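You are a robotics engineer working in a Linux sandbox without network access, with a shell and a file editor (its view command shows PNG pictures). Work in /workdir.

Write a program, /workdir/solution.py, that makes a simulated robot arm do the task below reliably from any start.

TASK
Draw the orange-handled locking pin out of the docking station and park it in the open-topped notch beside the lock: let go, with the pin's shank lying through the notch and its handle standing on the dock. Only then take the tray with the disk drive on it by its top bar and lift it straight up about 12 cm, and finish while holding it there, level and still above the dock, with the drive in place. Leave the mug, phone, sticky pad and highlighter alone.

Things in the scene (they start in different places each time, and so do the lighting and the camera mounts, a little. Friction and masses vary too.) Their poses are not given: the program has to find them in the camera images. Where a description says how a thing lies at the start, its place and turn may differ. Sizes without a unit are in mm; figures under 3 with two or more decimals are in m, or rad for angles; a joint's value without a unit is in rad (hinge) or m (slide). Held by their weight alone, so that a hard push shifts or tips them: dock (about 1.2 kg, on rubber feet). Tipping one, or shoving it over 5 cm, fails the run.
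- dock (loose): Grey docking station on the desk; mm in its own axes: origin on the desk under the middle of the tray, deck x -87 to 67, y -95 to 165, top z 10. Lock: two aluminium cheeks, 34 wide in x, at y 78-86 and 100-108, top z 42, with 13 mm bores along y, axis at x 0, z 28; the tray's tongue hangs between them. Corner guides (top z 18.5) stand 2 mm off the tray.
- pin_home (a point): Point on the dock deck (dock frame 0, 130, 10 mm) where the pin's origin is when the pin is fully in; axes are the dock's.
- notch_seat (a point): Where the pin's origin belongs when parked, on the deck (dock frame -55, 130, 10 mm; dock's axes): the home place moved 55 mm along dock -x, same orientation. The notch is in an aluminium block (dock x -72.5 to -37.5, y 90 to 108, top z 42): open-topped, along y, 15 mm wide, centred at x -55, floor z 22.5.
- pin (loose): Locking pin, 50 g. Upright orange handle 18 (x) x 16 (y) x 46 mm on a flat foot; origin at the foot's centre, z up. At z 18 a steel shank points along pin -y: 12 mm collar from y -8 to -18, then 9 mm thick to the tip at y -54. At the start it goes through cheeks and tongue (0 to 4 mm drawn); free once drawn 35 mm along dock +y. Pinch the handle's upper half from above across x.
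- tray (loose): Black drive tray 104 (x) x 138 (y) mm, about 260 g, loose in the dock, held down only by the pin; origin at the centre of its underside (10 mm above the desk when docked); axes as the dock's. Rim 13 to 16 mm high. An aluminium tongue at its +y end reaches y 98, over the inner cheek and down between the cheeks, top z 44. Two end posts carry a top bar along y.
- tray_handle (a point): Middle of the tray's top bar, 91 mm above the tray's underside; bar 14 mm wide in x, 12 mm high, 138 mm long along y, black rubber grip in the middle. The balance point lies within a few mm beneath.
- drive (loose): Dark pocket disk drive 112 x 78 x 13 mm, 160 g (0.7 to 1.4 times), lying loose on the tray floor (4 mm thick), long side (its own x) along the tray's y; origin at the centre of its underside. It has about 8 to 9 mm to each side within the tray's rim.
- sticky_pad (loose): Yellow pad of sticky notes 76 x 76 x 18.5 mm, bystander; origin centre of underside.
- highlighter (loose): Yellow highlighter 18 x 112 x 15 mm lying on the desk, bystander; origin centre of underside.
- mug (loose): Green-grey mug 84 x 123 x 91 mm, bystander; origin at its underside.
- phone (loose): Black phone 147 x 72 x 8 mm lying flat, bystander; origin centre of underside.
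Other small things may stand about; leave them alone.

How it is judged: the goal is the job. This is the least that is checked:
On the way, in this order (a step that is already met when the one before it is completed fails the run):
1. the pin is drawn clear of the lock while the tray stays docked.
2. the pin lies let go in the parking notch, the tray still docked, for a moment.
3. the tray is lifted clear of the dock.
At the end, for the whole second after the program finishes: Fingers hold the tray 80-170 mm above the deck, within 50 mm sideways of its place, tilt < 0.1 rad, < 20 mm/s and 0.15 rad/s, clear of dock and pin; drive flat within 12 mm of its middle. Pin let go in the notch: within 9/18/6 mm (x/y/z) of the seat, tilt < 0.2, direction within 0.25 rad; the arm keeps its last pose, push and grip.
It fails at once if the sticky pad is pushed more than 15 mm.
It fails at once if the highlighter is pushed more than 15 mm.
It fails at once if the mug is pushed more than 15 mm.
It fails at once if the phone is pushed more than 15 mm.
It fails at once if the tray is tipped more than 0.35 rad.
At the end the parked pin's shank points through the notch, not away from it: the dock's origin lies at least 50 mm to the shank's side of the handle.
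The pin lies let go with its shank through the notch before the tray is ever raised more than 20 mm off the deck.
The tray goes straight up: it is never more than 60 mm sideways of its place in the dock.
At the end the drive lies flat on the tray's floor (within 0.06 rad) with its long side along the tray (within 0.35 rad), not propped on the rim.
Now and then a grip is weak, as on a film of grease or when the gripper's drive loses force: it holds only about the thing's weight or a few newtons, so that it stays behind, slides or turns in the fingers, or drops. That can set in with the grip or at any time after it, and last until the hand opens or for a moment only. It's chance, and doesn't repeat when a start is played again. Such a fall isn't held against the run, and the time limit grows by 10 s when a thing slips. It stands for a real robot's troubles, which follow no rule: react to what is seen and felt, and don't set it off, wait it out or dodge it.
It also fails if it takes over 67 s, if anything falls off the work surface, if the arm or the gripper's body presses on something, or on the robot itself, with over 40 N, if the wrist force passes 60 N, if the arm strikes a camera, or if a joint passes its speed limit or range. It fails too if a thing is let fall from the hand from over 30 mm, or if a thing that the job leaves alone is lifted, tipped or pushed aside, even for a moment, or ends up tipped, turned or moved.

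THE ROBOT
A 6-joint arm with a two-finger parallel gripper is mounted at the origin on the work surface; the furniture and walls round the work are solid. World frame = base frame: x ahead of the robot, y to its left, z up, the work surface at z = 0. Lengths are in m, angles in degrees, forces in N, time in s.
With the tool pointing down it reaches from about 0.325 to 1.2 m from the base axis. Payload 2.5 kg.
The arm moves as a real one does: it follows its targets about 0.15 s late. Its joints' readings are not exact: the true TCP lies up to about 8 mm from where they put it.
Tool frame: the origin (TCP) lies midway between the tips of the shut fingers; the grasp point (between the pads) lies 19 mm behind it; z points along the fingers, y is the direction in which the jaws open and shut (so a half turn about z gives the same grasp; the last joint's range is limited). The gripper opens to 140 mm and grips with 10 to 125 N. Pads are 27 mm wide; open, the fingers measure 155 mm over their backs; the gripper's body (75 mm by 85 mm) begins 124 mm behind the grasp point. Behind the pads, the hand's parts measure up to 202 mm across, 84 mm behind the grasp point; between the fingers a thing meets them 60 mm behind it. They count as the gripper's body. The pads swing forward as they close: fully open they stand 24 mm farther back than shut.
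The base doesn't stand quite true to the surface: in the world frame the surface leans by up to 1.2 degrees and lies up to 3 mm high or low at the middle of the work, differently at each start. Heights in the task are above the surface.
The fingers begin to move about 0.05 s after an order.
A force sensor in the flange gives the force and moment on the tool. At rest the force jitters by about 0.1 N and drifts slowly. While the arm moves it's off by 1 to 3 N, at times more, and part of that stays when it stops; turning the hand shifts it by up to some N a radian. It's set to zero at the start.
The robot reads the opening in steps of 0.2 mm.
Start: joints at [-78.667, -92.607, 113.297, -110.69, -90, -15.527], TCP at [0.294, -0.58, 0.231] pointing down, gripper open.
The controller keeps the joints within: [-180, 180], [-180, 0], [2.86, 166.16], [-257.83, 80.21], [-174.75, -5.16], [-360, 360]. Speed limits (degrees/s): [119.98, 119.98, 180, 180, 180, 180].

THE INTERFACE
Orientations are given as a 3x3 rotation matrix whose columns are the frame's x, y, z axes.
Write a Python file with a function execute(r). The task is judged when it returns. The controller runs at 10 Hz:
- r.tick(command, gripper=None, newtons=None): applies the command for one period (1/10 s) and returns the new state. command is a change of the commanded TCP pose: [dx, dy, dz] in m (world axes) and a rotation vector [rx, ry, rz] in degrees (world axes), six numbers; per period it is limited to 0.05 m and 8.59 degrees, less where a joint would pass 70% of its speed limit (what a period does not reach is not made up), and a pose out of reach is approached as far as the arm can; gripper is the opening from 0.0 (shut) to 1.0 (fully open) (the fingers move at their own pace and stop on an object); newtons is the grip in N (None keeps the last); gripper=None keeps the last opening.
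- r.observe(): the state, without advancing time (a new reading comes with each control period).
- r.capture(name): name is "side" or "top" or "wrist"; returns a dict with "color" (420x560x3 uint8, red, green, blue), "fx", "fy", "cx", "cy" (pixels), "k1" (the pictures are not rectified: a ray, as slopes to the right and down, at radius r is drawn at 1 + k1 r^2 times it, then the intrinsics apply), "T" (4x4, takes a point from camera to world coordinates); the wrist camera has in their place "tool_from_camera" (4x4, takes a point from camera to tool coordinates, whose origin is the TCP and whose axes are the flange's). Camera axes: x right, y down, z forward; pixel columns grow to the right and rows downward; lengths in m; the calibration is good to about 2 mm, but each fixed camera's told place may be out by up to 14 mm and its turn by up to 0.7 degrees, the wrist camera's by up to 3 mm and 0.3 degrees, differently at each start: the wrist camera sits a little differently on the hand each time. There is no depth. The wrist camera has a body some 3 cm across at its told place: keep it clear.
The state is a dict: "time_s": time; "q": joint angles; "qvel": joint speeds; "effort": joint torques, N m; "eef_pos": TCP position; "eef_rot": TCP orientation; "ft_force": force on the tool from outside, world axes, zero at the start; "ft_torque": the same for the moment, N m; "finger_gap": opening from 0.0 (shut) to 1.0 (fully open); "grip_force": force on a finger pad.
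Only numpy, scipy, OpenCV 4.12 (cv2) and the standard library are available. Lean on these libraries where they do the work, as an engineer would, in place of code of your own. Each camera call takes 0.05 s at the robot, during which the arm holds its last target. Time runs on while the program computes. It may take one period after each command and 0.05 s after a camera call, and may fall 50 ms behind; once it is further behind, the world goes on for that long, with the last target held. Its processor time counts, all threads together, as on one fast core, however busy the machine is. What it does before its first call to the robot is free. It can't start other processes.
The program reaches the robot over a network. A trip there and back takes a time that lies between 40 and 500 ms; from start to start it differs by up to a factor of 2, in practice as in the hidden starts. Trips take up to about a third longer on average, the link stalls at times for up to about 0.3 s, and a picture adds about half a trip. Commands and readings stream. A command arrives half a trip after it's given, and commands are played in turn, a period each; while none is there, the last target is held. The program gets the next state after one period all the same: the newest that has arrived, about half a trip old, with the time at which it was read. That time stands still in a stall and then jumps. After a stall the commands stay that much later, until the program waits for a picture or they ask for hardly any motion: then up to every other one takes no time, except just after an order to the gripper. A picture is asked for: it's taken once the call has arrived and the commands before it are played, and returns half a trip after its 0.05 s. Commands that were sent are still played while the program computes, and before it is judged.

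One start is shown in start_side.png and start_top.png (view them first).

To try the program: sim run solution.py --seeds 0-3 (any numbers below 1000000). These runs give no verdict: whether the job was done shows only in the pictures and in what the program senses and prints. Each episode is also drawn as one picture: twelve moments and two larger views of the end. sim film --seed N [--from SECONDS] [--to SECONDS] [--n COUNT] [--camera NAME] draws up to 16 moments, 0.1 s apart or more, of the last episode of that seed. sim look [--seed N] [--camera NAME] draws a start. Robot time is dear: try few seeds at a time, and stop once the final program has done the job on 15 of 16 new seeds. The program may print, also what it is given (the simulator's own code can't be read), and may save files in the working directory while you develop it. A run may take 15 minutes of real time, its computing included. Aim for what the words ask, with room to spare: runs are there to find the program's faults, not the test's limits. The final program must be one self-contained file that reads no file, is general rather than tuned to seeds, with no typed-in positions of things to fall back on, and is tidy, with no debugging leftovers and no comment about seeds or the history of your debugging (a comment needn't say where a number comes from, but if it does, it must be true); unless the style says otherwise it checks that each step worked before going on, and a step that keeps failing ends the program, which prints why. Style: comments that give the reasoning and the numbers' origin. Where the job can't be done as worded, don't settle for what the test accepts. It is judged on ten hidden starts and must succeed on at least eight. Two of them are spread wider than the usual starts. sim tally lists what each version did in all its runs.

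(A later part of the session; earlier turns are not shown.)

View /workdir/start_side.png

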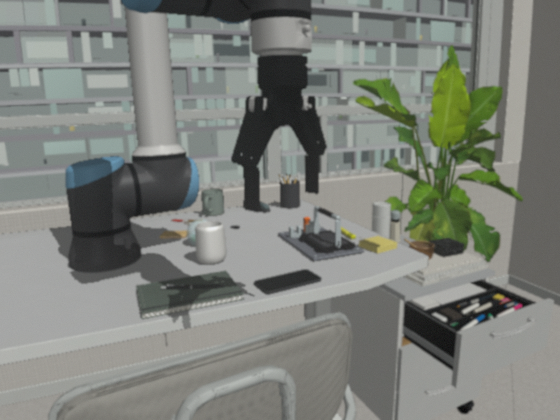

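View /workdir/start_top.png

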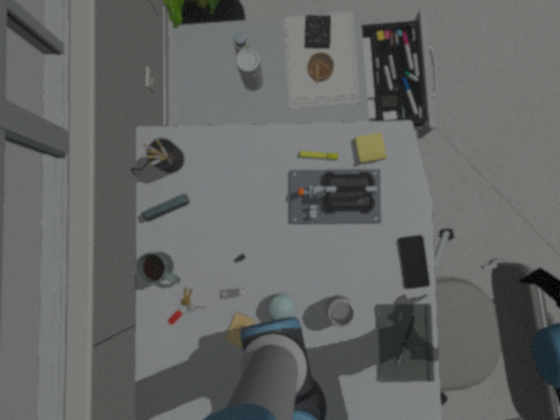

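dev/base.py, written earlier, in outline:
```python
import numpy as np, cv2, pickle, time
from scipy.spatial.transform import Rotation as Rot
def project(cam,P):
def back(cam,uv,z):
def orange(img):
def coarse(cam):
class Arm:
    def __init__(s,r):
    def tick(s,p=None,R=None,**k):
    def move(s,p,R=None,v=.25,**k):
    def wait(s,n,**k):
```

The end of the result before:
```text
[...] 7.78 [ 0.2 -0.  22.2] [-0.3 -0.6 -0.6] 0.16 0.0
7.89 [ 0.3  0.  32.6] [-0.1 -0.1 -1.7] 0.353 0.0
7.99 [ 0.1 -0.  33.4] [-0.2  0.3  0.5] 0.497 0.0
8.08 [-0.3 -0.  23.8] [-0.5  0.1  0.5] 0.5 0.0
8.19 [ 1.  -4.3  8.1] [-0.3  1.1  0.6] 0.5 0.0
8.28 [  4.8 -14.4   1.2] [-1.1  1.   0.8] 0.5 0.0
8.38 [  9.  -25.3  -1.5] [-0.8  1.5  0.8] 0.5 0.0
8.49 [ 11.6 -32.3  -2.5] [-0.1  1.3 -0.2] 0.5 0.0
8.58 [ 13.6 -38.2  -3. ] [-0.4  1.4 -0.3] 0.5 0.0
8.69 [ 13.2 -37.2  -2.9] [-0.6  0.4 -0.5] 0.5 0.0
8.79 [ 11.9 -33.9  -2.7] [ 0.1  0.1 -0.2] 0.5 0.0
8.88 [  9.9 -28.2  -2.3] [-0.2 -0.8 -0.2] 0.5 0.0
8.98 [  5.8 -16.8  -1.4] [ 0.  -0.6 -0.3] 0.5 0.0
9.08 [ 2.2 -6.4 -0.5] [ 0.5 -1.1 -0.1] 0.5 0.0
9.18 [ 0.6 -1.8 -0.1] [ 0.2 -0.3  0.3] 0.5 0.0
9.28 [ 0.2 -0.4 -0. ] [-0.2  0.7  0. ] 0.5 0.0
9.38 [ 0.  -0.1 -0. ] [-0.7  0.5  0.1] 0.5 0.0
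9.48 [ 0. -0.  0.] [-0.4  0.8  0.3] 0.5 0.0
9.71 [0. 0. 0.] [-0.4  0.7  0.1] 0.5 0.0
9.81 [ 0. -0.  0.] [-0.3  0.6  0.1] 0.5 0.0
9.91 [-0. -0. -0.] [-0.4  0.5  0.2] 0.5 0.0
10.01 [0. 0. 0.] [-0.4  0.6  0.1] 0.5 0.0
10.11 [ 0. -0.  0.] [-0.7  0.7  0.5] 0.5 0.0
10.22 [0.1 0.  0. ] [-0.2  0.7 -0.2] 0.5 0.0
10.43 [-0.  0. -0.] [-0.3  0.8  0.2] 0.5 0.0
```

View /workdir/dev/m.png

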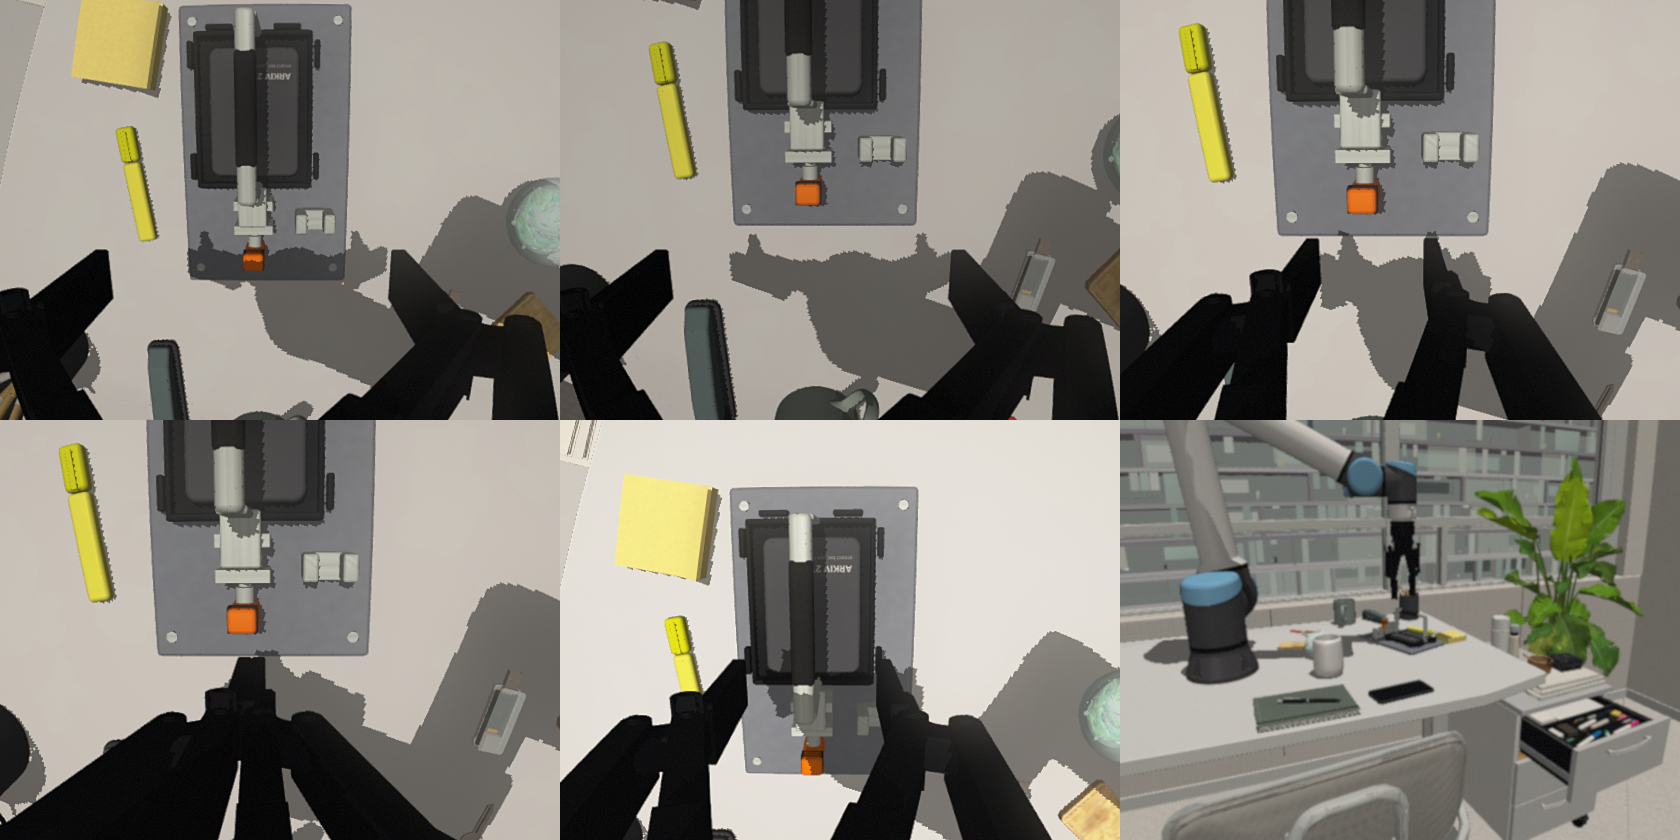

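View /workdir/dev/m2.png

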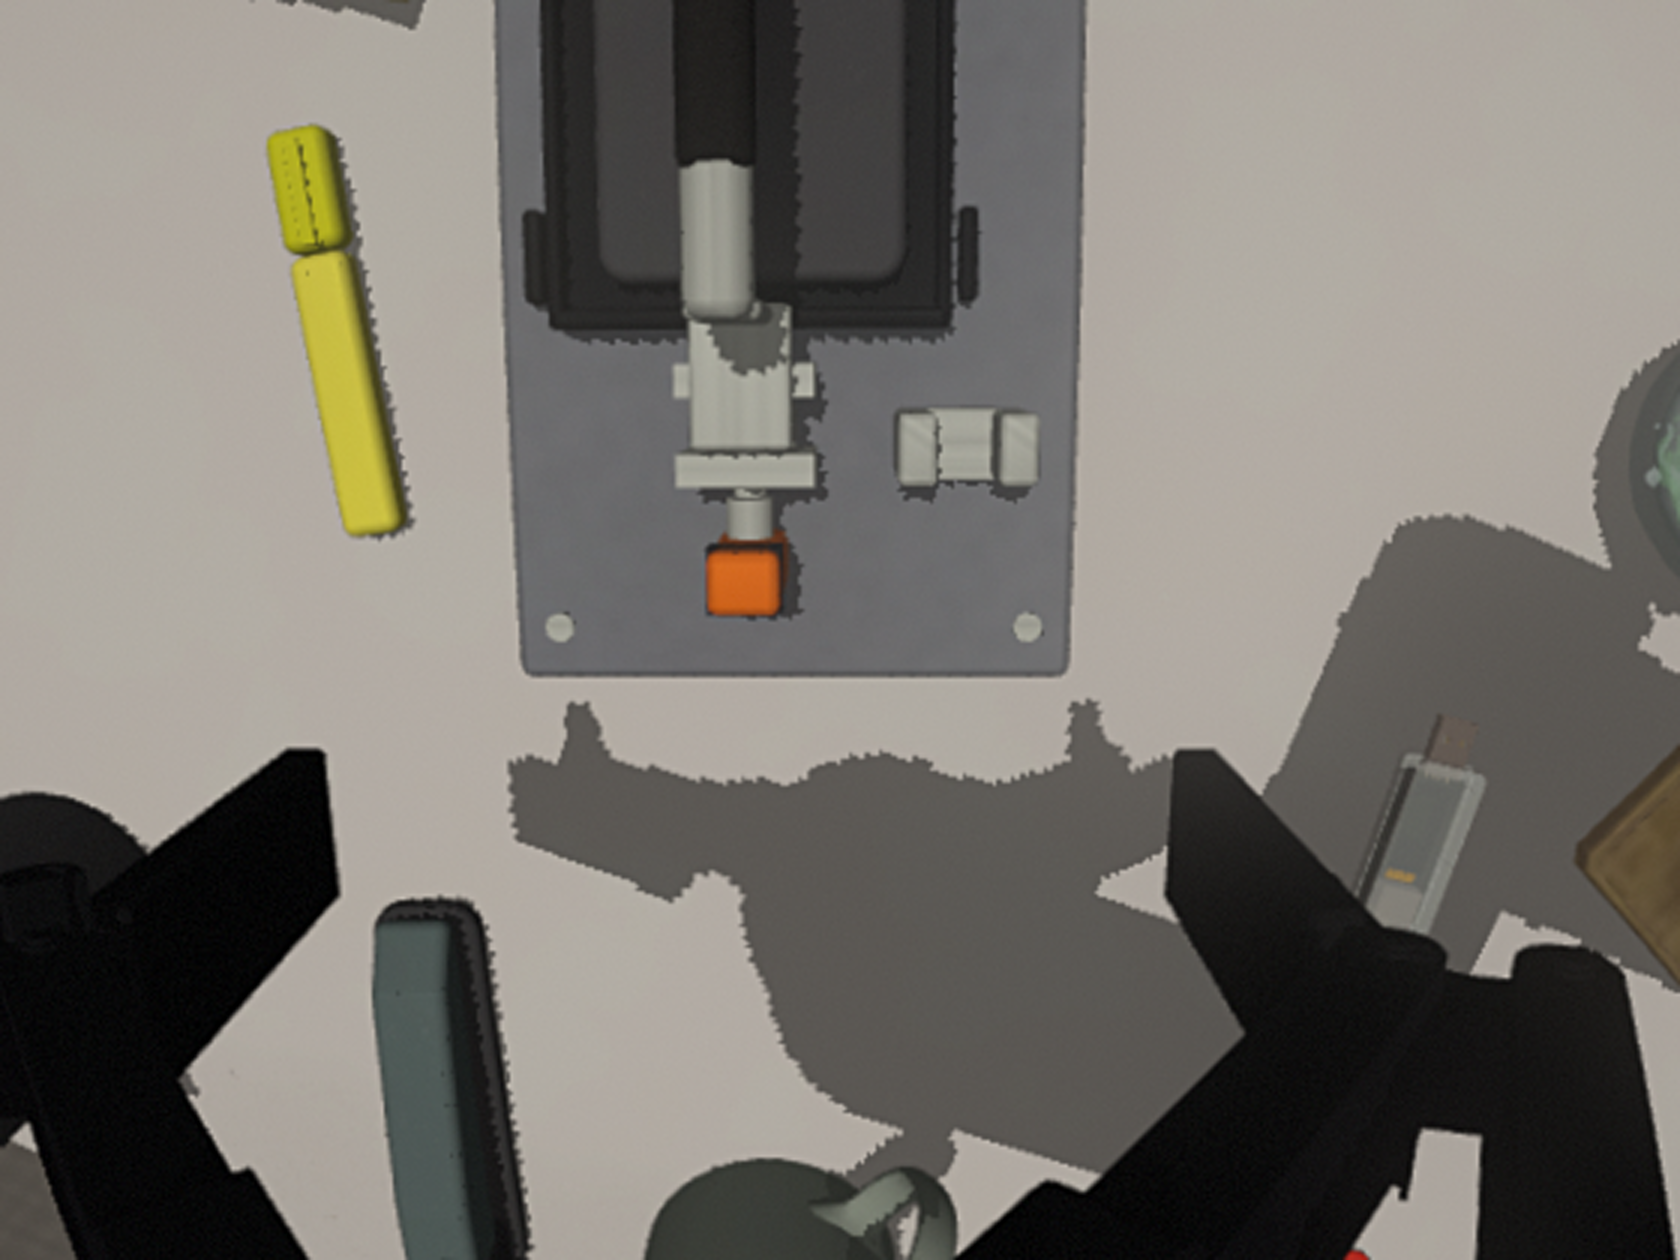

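```bash
cd /workdir; mv dev/a_3.pkl dev/a_1.pkl; python3 -c "
import cv2,numpy as np,pickle
d=pickle.load(open('dev/a_1.pkl','rb'))
I=[c['color'][...,::-1] for c in d['pics']]
g=lambda a:(255*(a/255.)**.6).astype('uint8')
z=lambda a:cv2.resize(g(a),(700,700),interpolation=cv2.INTER_CUBIC)
cv2.imwrite('dev/m.png',np.vstack([np.hstack([z(I[4][270:370,200:300]),z(I[3][130:270,180:320])]),np.hstack([z(I[5][170:260,310:400]),z(I[4][70:290,150:370])])]))
"
```

View /workdir/dev/m.png

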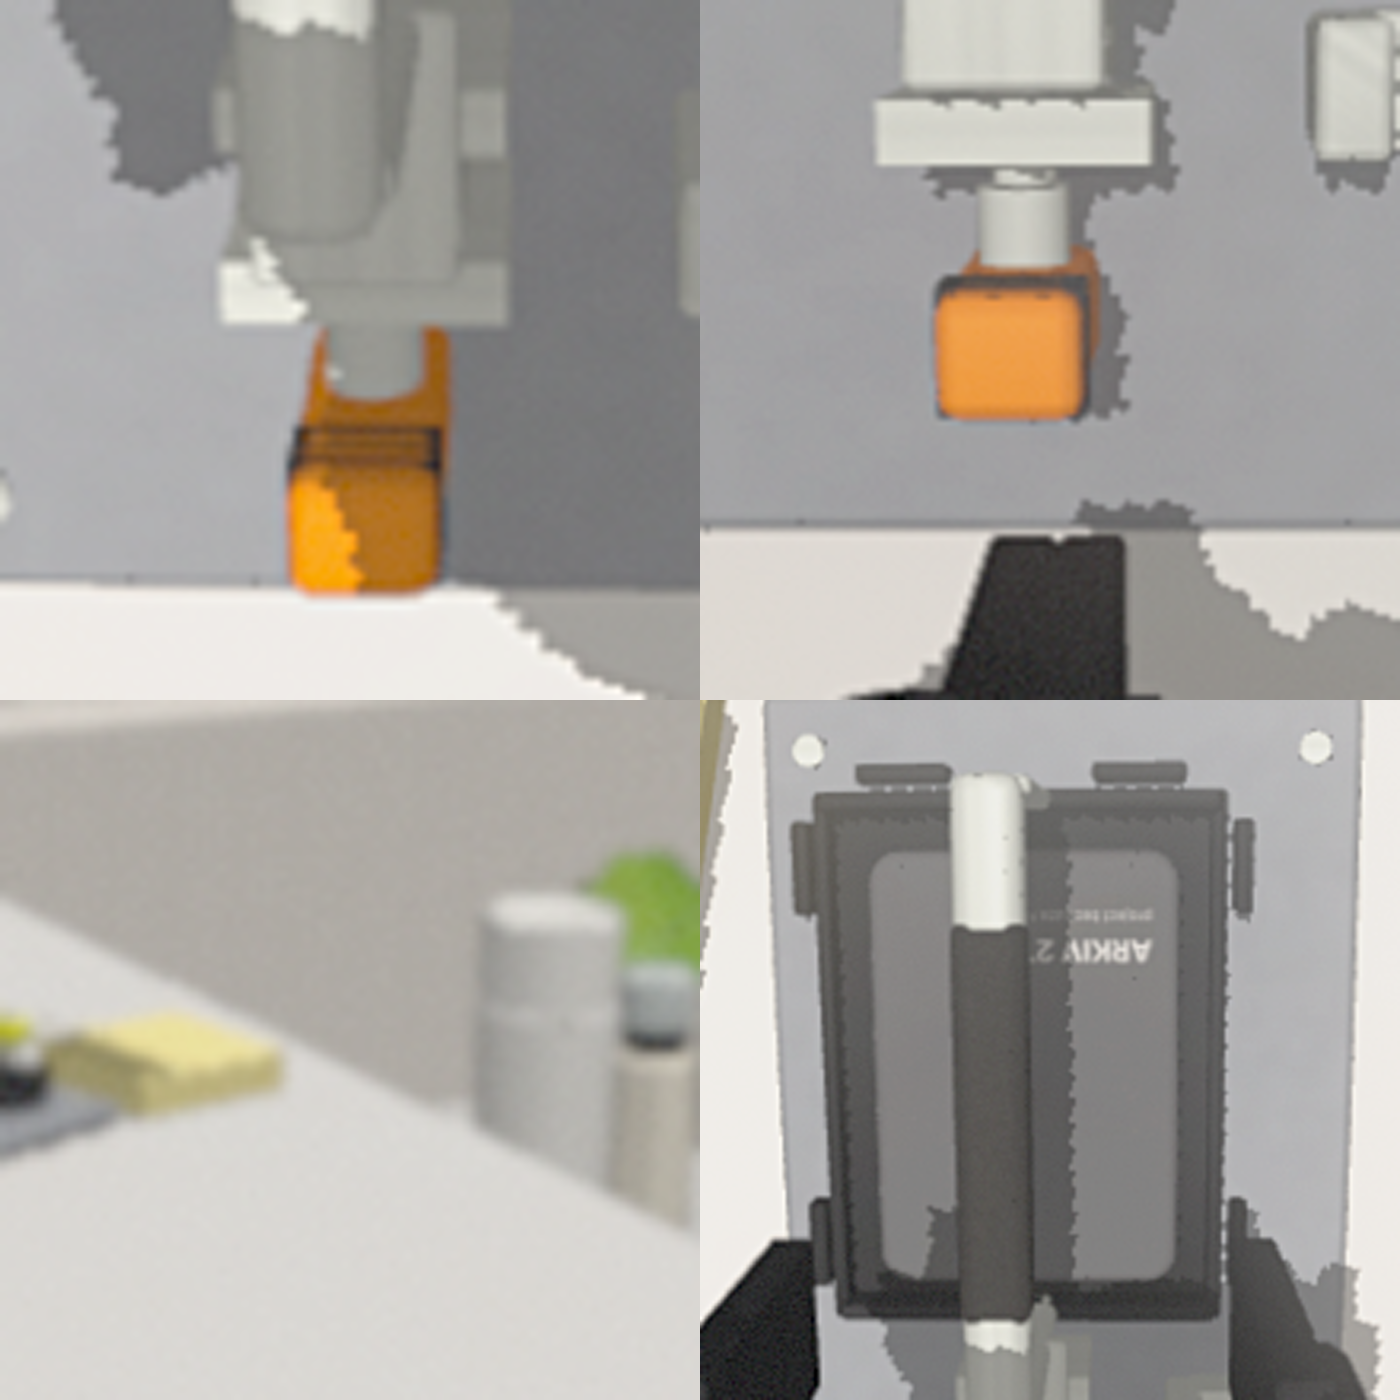

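```bash
cd /workdir; cat > dev/vis.py <<'E'
import cv2
import numpy as np
from scipy.optimize import least_squares
from scipy.spatial.transform import Rotation
MM=1e-3
def pose(x=0.0, y=0.0, z=0.0, rx=0.0, ry=0.0, rz=0.0):
    T = np.eye(4)
    T[:3, :3] = cv2.Rodrigues(np.radians([rx, ry, rz]))[0]
    T[:3, 3] = x, y, z
    return T
def unpose(T):
    return np.r_[T[:3, 3], Rotation.from_matrix(T[:3, :3]).as_rotvec(degrees=True)]
inv=np.linalg.inv
def apply(T,P): return P@T[:3,:3].T+T[:3,3]
def in_mm(T):
    T=np.array(T,float); T[:3,3]*=1000; return T
class View:
    def __init__(self, shot, camera, tool=None, gap=None):
        self.rgb=shot['color']; self.grey=cv2.cvtColor(self.rgb,cv2.COLOR_RGB2GRAY).astype(np.float32)
        self.focal=np.array([shot['fx'],shot['fy']]); self.centre=np.array([shot['cx'],shot['cy']]); self.k1=shot['k1']
        self.camera=camera; self.w2c=inv(camera); self.tips=None
        if tool is not None:
            z=-24*(gap/140)**2.5
            self.tips=self.project(apply(tool,np.array([[13.5,-gap/2,z],[13.5,gap/2,z]])))
    def project(self,P):
        p=apply(self.w2c,P); s=p[...,:2]/p[...,2:]
        r2=np.minimum((s**2).sum(-1,keepdims=True),1.5)
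        return s*(1+self.k1*r2)*self.focal+self.centre
    def on_plane(self,uv,z):
        K=np.array([[self.focal[0],0,self.centre[0]],[0,self.focal[1],self.centre[1]],[0,0,1]])
        s=cv2.undistortPoints(np.float64([[uv]]),K,np.array([self.k1,0,0,0]))[0,0]
        ray=self.camera[:3,:3]@np.r_[s,1]; o=self.camera[:3,3]
        return o+ray*(z-o[2])/ray[2]
    def sample(self,uv):
        return cv2.remap(self.grey,uv.reshape(-1,uv.shape[-2],2).astype(np.float32),None,cv2.INTER_CUBIC,borderMode=cv2.BORDER_REPLICATE).reshape(uv.shape[:-1])
    def sees(self,uv):
        u,v=uv.T; h,w=self.grey.shape
        ok=(u>3)&(u<w-4)&(v>3)&(v<h-4)
        if self.tips is not None:
            ok&=(v<self.tips[0,1]-4)|((u>self.tips[0,0]+6)&(u<self.tips[1,0]-6)&(v<350))
        return ok
def line(a,b,sign,step=8):
    a,b=np.array(a,float),np.array(b,float); L=np.linalg.norm(b-a); n=max(1,round(L/step))
    return [np.r_[a+(b-a)*(i+.5)/n,(b-a)/n/2,sign] for i in range(n)]
def rectangle(x0,x1,y0,y1,z,sign,corner,step=8):
    c=corner
    return (line((x0+c,y0,z),(x1-c,y0,z),sign,step)+line((x1,y0+c,z),(x1,y1-c,z),sign,step)+line((x1-c,y1,z),(x0+c,y1,z),sign,step)+line((x0,y1-c,z),(x0,y0+c,z),sign,step))
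def disc(x,y,z,r):
    return [np.r_[x+r*np.cos(a),y+r*np.sin(a),z,-.6*np.sin(a),.6*np.cos(a),0,1] for a in np.radians(np.arange(0,360,30))]
def match(view,edges,T,reach):
    mid=view.project(apply(T,edges[:,:3])); half=view.project(apply(T,edges[:,:3]+edges[:,3:6]))-mid
    n=half[:,::-1]*[1,-1]; n/=np.linalg.norm(n,axis=1,keepdims=True)   # left of travel seen from above
    off=np.arange(-reach-1,reach+1.01,.5)
    uv=mid[:,None,None]+half[:,None,None]*np.linspace(-.8,.8,5)[:,None,None]+n[:,None,None]*off[:,None]
    prof=view.sample(uv).mean(1)
    g=(prof[:,2:]-prof[:,:-2])*edges[:,6:7]
    c=g[:,1:-1]; rel=c/(prof[:,2:-2]+15)
    sc=np.where((c>=g[:,:-2])&(c>g[:,2:]),rel,0)
    k=(np.sqrt(np.maximum(sc,0))*(1-.4*(off[2:-2]/reach)**2)).argmax(1); i=np.arange(len(k))
    a,b,c=g[i,k],g[i,k+1],g[i,k+2]
    d=off[k+2]+.25*(a-c)/np.minimum(a-2*b+c,-1e-6)
    seen=view.sees(mid); ok=seen&(sc[i,k]>.035)
    return edges[ok,:3],(mid+n*d[:,None])[ok],n[ok],seen.sum()
def fit(edges,views,T0,sigma,reaches):
    x=np.zeros(6); sigma=np.array(sigma,float)
    for reach in reaches:
        M=[match(v,edges,T0@pose(*x),reach) for v in views]
        def miss(x):
            T=T0@pose(*x)
            return np.concatenate([((v.project(apply(T,P))-uv)*n).sum(1) for v,(P,uv,n,_) in zip(views,M)])
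        s=reach/5
        def res(x):
            e=miss(x)/s
            return np.r_[np.sign(e)*np.sqrt(np.log1p(e*e)),x/sigma]
        x=least_squares(res,x,method='lm',x_scale=sigma,xtol=1e-3,ftol=1e-3).x
    return T0@pose(*x),(abs(miss(x))<1).sum()/max(1,sum(m[3] for m in M))
DOCK=np.array(rectangle(-87,67,-95,165,10,-1,6,12)+sum([disc(x,y,10.7,4) for x in(-77,57) for y in (-85,155)],[])
  +line((17,101,42),(17,107,42),1,3)+line((16,108,42),(8,108,42),1,3)+line((-8,108,42),(-16,108,42),1,3)+line((-17,107,42),(-17,101,42),1,3)
  +rectangle(-72.2,-62.8,90.3,107.7,42,1,2,5)+rectangle(-47.2,-37.8,90.3,107.7,42,1,2,5))
def draw(view,items,z=3):
    im=cv2.resize((255*(view.rgb[...,::-1]/255.)**.7).astype('uint8'),None,fx=z,fy=z,interpolation=cv2.INTER_CUBIC)
    for E,T,col in items:
        a=view.project(apply(T,E[:,:3]-.6*E[:,3:6])); b=view.project(apply(T,E[:,:3]+.6*E[:,3:6]))
        for p,q in zip(a,b): cv2.line(im,tuple((((p+.5)*z-.5)*16).astype(int)),tuple((((q+.5)*z-.5)*16).astype(int)),col,1,cv2.LINE_AA,4)
    return im
E
cat > dev/t1.py <<'E'
import sys,pickle,time; sys.path.insert(0,'dev')
from vis import *
import base
np.set_printoptions(precision=2,suppress=True)
d=pickle.load(open('dev/a_1.pkl','rb'))
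def tool(s):
    T=np.eye(4);T[:3,:3]=s['eef_rot'];T[:3,3]=s['eef_pos']*1e3;return T
def FING(g,z): return np.array(line((-11,-g,z),(12,-g,z),1,3)+line((12,g,z),(-11,g,z),1,3)+line((13.5,-g-1,z),(13.5,-g-5,z),1,1)+line((13.5,g+5,z),(13.5,g+1,z),1,1))
w0=pickle.load(open('dev/p0.pkl','rb'))['wrist']
for c in [w0]+d['pics'][:2]:
    v=View(c,in_mm(c['tool_from_camera']))
    for sg in(1,-1):
        F=FING(70,-24);F[:,6]*=sg
        T,q=fit(F,[v],np.eye(4),[3,3,3,.01,.01,.3],[12,4,2]); print('fing',sg,unpose(T),q)
        if q>.8: C=inv(T)@in_mm(c['tool_from_camera'])
for i in (2,4):
    c=d['pics'][i]; g=c['s']['finger_gap']*70
    for sg in (1,-1):
        F=FING(g,-3);F[:,6]*=sg
        T,q=fit(F,[View(c,C)],np.eye(4),[3,3,30,.01,.01,.3],[12,4,2]); print('fing',g,unpose(T),q)
_,x,y,a=base.coarse(d['pics'][0])[0] if base.coarse(d['pics'][0]) else d['c'][0]
_,x,y,a=d['c'][0]
D=pose(x*1e3,y*1e3,0,0,0,np.degrees(a)); print(unpose(D))
V=[View(c,tool(c['s'])@C,tool(c['s']),c['s']['finger_gap']*140) for c in d['pics'][:5]]
for v in V:
    t=time.time();D,q=fit(DOCK,[v],D,[10,10,6,1,1,3],[10,5,3,2]); print(unpose(D),apply(D,np.array([0,130,40])),q,time.time()-t)
D,q=fit(DOCK,V,D,[10,10,6,1,1,3],[5,3,2]); print(unpose(D),q)
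D,q=fit(DOCK,V[:1],D,[10,10,6,1,1,3],[5,3,2])
TR=np.array(rectangle(-52,52,-69,69,13,-1,3)+rectangle(-7,7,-69,69,95,1,3)+rectangle(-7.5,7.5,-40,40,97,1,1)+rectangle(-39,39,-56,56,17,1,8))
cv2.imwrite('dev/m.png',np.hstack([draw(V[0],[(DOCK,D,(0,0,255)),(TR,D@pose(z=10),(0,255,0))],4)[:1200,640:1500],draw(V[4],[(DOCK,D,(0,0,255)),(TR,D@pose(z=10),(0,255,0))],4)[240:1440,640:1500]]))
E
python3 dev/t1.py
```

View /workdir/dev/m.png

```text
fing 1 [-2.17  2.   -6.12  0.   -0.   -0.02] 0.9583333333333334
fing -1 [-2.06  1.82 -2.62  0.   -0.   -0.07] 1.0
fing 1 [-3.15 -2.72 -1.23  0.   -0.   -0.1 ] 0.7083333333333334
fing -1 [-1.53 -1.   -2.12 -0.   -0.    0.02] 1.0
fing 1 [-1.72 -0.85 -5.58  0.   -0.   -0.09] 1.0
fing -1 [-1.54 -1.01 -2.09 -0.   -0.    0.02] 1.0
fing 28.048499999999994 [  4.11   0.67 -10.3   -0.     0.     0.05] 1.0
fing 28.048499999999994 [-0.1  -0.04  0.24  0.    0.   -0.15] 1.0
fing 34.983 [-0.7  -0.47 10.75 -0.   -0.   -0.04] 0.4583333333333333
fing 34.983 [-0.23 -0.06 -1.2   0.   -0.   -0.18] 0.9166666666666666
[562.31  44.69   0.     0.     0.    20.  ]
[567.56  43.36 -13.28  -0.33   0.51  20.13] [523.12 165.7   26.2 ] 0.3142857142857143 0.013580560684204102
[568.37  41.43 -10.65   0.45  -0.23  20.06] [523.68 163.21  30.26] 0.32978723404255317 0.010055303573608398
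[571.53  39.66   3.72   0.37  -2.52  20.12] [525.13 161.16  43.51] 0.5689655172413793 0.013382673263549805
[569.68  44.46   3.65   0.27  -2.25  20.09] [523.51 166.09  43.33] 0.6111111111111112 0.013772964477539062
[570.3   43.12   3.32  -0.27  -1.76  20.21] [524.18 165.09  41.99] 0.4583333333333333 0.01010894775390625
[570.32  43.29   4.14   0.03  -2.05  20.14] 0.4152744630071599
```

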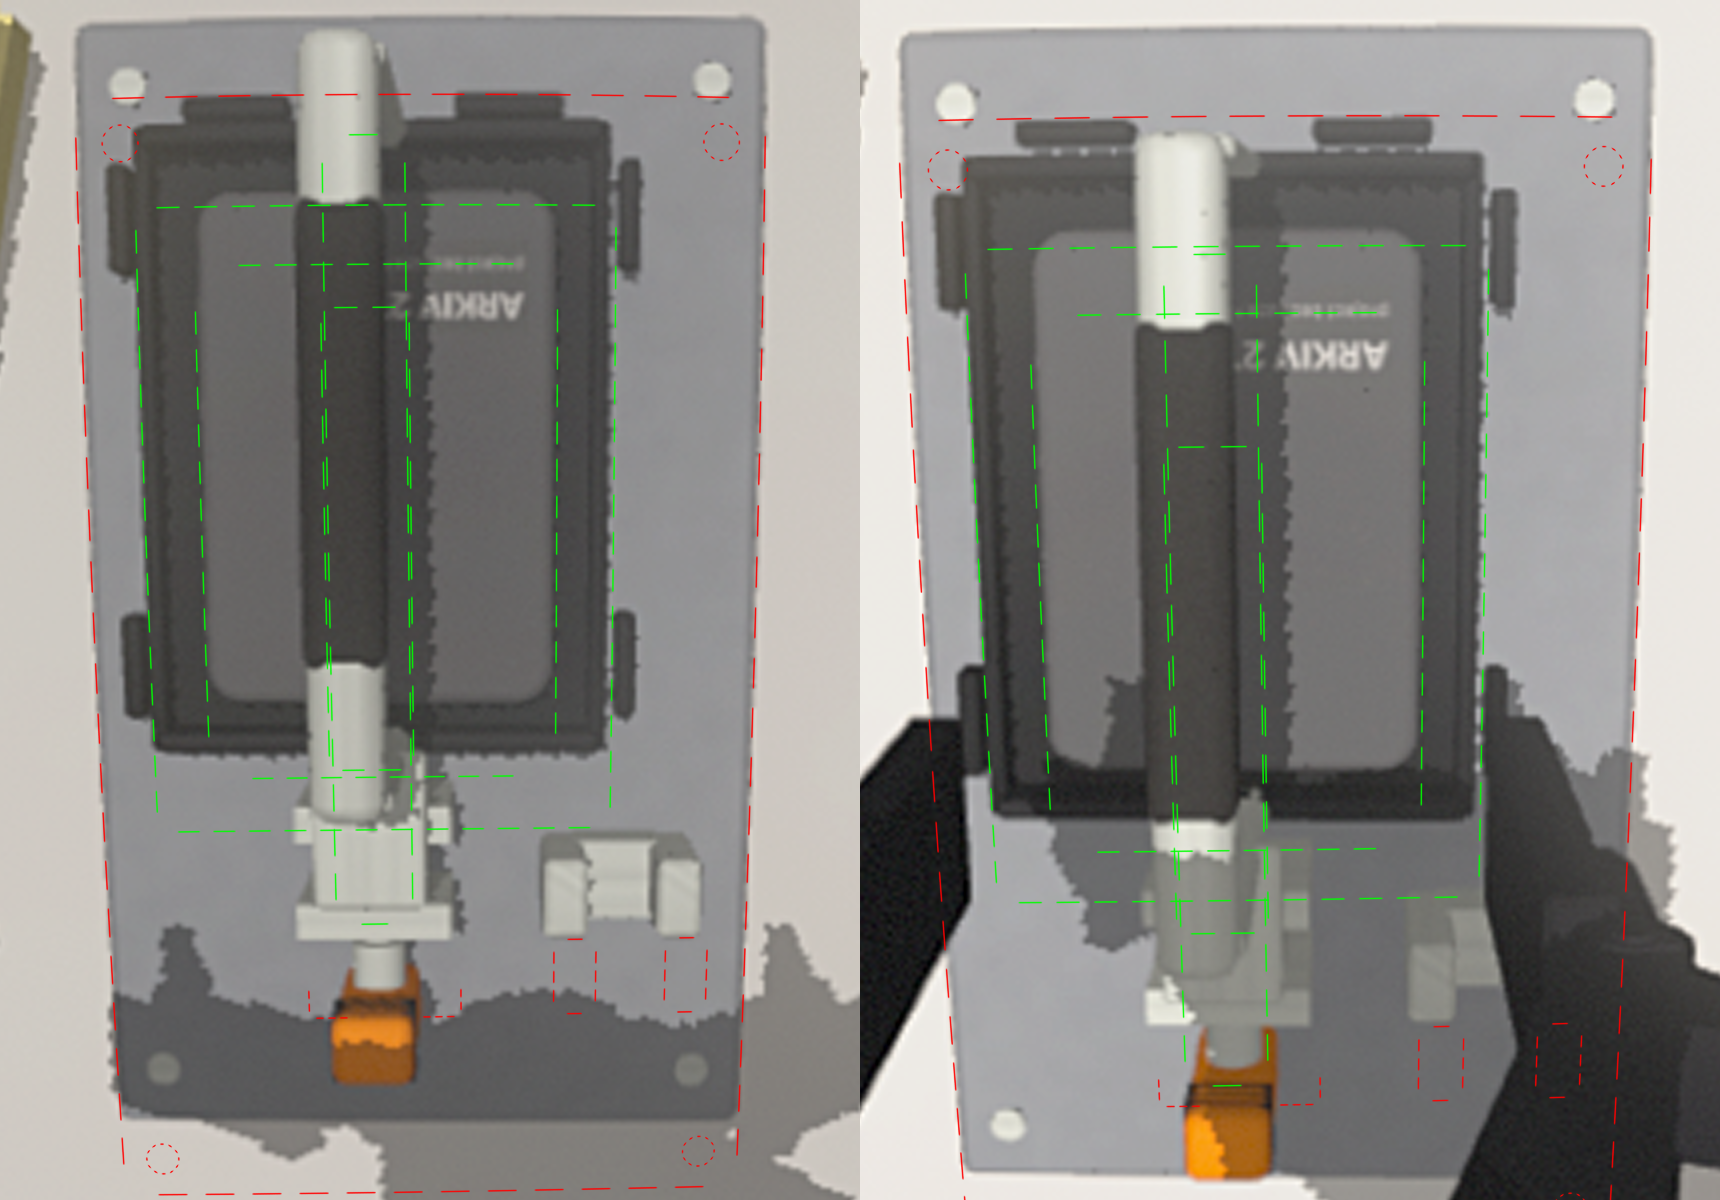

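```bash
cd /workdir; cat >> dev/vis.py <<'E'
def search(edges,view,guesses,span):
    soft=np.log(cv2.GaussianBlur(view.grey,(0,0),1.5)+15); pad=span+1
    gx,gy=(np.pad(cv2.Sobel(soft,-1,*d,scale=1/8),pad) for d in((1,0),(0,1)))
    size=np.hypot(gx,gy)+.02; gx/=size; gy/=size
    best=(-1e9,None)
    for T in guesses:
        mid=view.project(apply(T,edges[:,:3])); half=view.project(apply(T,edges[:,:3]+edges[:,3:6]))-mid
        n=(half[:,::-1]*[1,-1]/np.linalg.norm(half,axis=1,keepdims=True)*edges[:,6:]).astype(np.float32); ok=view.sees(mid)
        S=np.zeros((2*span+1,)*2,np.float32)
        for (u,v),(a,b) in zip(np.rint(mid[ok]).astype(int)+1,n[ok]):
            w=np.s_[v:v+2*span+1,u:u+2*span+1]; S+=a*gx[w]+b*gy[w]
        _,s,_,at=cv2.minMaxLoc(S)
        if s>best[0]:
            c=apply(T,edges[ok,:3].mean(0))
            best=s,pose(*(view.on_plane(view.project(c)+np.array(at)-span,c[2])-c))@T
    return best[1]
E
sed -i 's/^for v in V:/t=time.time();D=search(DOCK,V[0],[D@pose(rz=a) for a in np.arange(-6,6.1,1.5)],55);print(unpose(D),time.time()-t)\nfor v in V:/; s/\[10,5,3,2\]/[5,3,2]/' dev/t1.py; python3 dev/t1.py | tail -7
```

View /workdir/dev/m.png

```text
[576.63  26.94   0.     0.     0.    20.  ] 0.02195286750793457
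[576.94  26.45   3.08  -0.73   0.12  19.99] [532.49 149.11  41.52] 0.6785714285714286 0.007439374923706055
[576.89  26.42   4.56  -0.48   0.6   20.08] [532.61 148.91  43.73] 0.8043478260869565 0.006048917770385742
[576.87  26.51   4.09  -0.57   0.65  20.06] [532.65 149.09  43.08] 0.7439024390243902 0.006208896636962891
[576.72  26.75   3.63  -0.27   0.7   20.09] [532.5  149.11  43.3 ] 0.7105263157894737 0.005982637405395508
[576.94  26.02   3.4   -0.23   0.66  20.03] [532.83 148.39  43.15] 0.6395348837209303 0.005683422088623047
[576.85  26.4    4.05  -0.49   0.66  20.06] 0.6878980891719745
```

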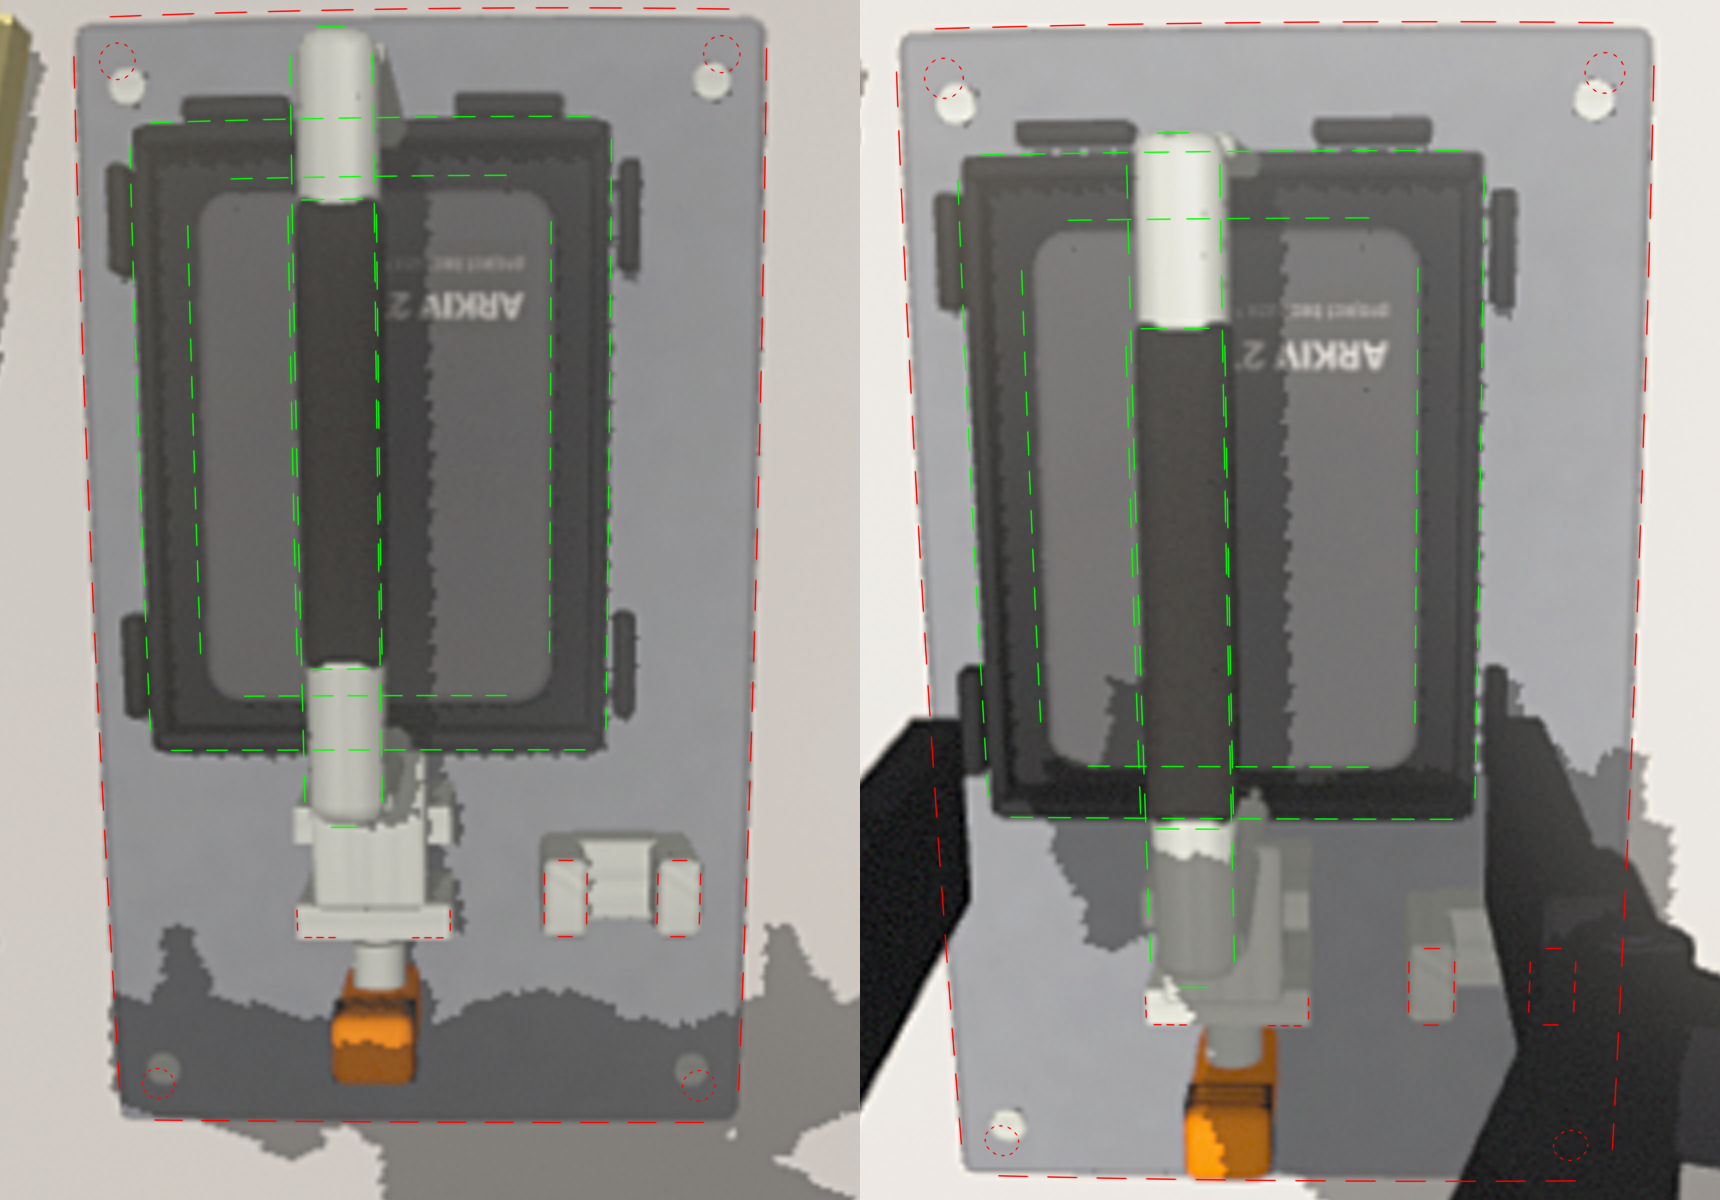

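```bash
cd /workdir; sed -i 's/for x in(-77,57) for y in (-85,155)/for x in(-75,55) for y in (-81,151)/; s/rectangle(-87,67,-95,165,10,/rectangle(-87,67,-95,165,8.5,/' dev/vis.py
cat >> dev/vis.py <<'E'
def orange(rgb):
    return cv2.inRange(cv2.cvtColor(rgb,cv2.COLOR_RGB2HSV),(4,125,40),(21,255,255))
HANDLE=np.array([[sx*7+2*np.cos(a),sy*6+2*np.sin(a),z] for sx in(-1,1) for sy in(-1,1) for a in np.arctan2(sy,sx)+np.radians([-45,0,45]) for z in(1,45)])
DIRS=np.array([[np.cos(a),np.sin(a)] for a in np.radians(np.arange(0,360,15))])
def outline(view,near):
    m=orange(view.rgb); n,lab,st,cen=cv2.connectedComponentsWithStats(cv2.dilate(m,np.ones((9,9),'uint8')))
    c=[i for i in range(1,n) if st[i,4]>400]
    i=min(c,key=lambda i:np.linalg.norm(cen[i]-view.project(near)))
    v,u=np.nonzero((lab==i)&(m>0))
    return (np.c_[u,v]@DIRS.T).max(0)+.3
def support(view,T): return (view.project(apply(T,HANDLE))@DIRS.T).max(0)
E
cat >> dev/t1.py <<'E'
D,q=fit(DOCK,V,D,[10,10,6,1,1,3],[5,3,2])
for v in V:
    P,uv,n,_=match(v,DOCK,D,2); e=((uv-v.project(apply(D,P)))*n).sum(1)
    print([ (nm,round(float(np.median(e[m])),2)) for nm,m in dict(xm=P[:,0]==-87,xp=P[:,0]==67,ym=P[:,1]==-95,yp=P[:,1]==165,scr=P[:,2]==10.7,al=P[:,2]==42).items() if m.any()])
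P0=D@pose(0,132,10)
O=[outline(v,apply(P0,np.array([0,0,23]))) for v in V]
for I in ([0],[1],[2],[0,2],[0,1,2,3,4]):
    f=lambda x:np.r_[np.concatenate([O[i]-support(V[i],P0@pose(*x)) for i in I]),x/np.array([10,10,3,10,10,10])]
    s=least_squares(f,np.zeros(6),loss='soft_l1',f_scale=.7); print(I,s.x)
print(s.fun[:-6].reshape(5,-1).round(1))
E
python3 dev/t1.py | tail -n +11
```

View /workdir/dev/m.png

```text
[562.31  44.69   0.     0.     0.    20.  ]
[576.02  28.66  -0.     0.     0.    20.  ] 0.02852773666381836
[577.09  26.42   3.58  -0.51   0.24  20.06] [532.61 148.91  42.54] 0.95 0.01017141342163086
[576.95  26.27   5.97  -0.46   0.58  20.07] [532.68 148.76  45.17] 0.967391304347826 0.008608341217041016
[577.05  26.17   5.88  -0.79   0.53  20.07] [532.7  148.87  44.32] 0.9634146341463414 0.00805044174194336
[577.    26.04   6.13  -0.98   0.49  20.07] [532.6  148.85  44.14] 0.9605263157894737 0.00690913200378418
[577.03  26.13   3.97  -0.98   0.21  19.98] [532.64 148.98  41.88] 0.9545454545454546 0.007756710052490234
[576.97  26.17   5.23  -0.64   0.53  20.05] 0.9152542372881356
[('xm', -0.31), ('xp', -0.17), ('ym', 0.6), ('yp', 0.41), ('scr', 0.13), ('al', 0.23)]
[('xm', -0.27), ('xp', -0.3), ('yp', -0.62), ('scr', 0.14), ('al', 0.04)]
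[('xm', -0.2), ('xp', -0.26), ('yp', -0.58), ('scr', 0.06), ('al', 0.01)]
[('xm', -0.33), ('xp', -0.09), ('scr', 0.05), ('al', 0.14)]
[('xm', -0.09), ('xp', 0.15), ('ym', -0.05), ('scr', 0.22), ('al', 0.18)]
[0] [ 0.14  0.42 -0.55  5.01 -0.86  1.6 ]
[1] [ 0.59  0.21 -0.87  3.31 -1.26  0.43]
[2] [ 0.46  0.32 -1.62  3.02 -1.03  1.13]
[0, 2] [ 0.62  0.88 -4.3   3.09 -0.92  1.2 ]
[0, 1, 2, 3, 4] [ 0.55  0.88 -4.05  3.26 -0.92  0.97]
[[-0.4 -0.1 -0.3 -0.7 -0.4 -0.2 -0.4 -0.3 -0.4 -0.7 -0.1  0.1 -0.2 -0.1
  -0.6 -0.8 -0.9 -1.1  0.4  0.3 -0.  -0.5 -0.2 -0.1]
 [-0.8 -0.4 -0.2 -0.2  0.1  0.2 -0.3  0.   0.1 -0.   0.2  0.1  0.3 -0.3
  -0.1  0.2  0.2  0.   0.3  0.5  0.4  0.1 -0.2 -0.3]
 [-0.2 -0.5 -0.1  0.   0.2  0.3  0.2  0.2  0.4  0.5  0.6  0.3 -0.  -0.1
  -0.4  0.   0.1 -0.1  1.1  0.8  0.2 -0.1 -0.  -0.3]
 [-0.  -0.3 -0.   0.2  0.3  0.3  0.3  0.2 -0.2 -0.3  0.  -0.1 -0.2 -0.3
  -0.6 -0.1  0.  -0.1  1.1  0.8  0.3 -0.   0.1 -0.2]
 [ 0.4 -0.2 -0.4 -0.8 -0.8 -0.4 -0.4 -0.2 -0.4 -0.7 -0.1  0.1 -0.4 -0.8
  -1.2 -1.8 -2.1 -2.5 -1.2 -0.7 -0.5 -0.3 -0.1 -0.1]]
```

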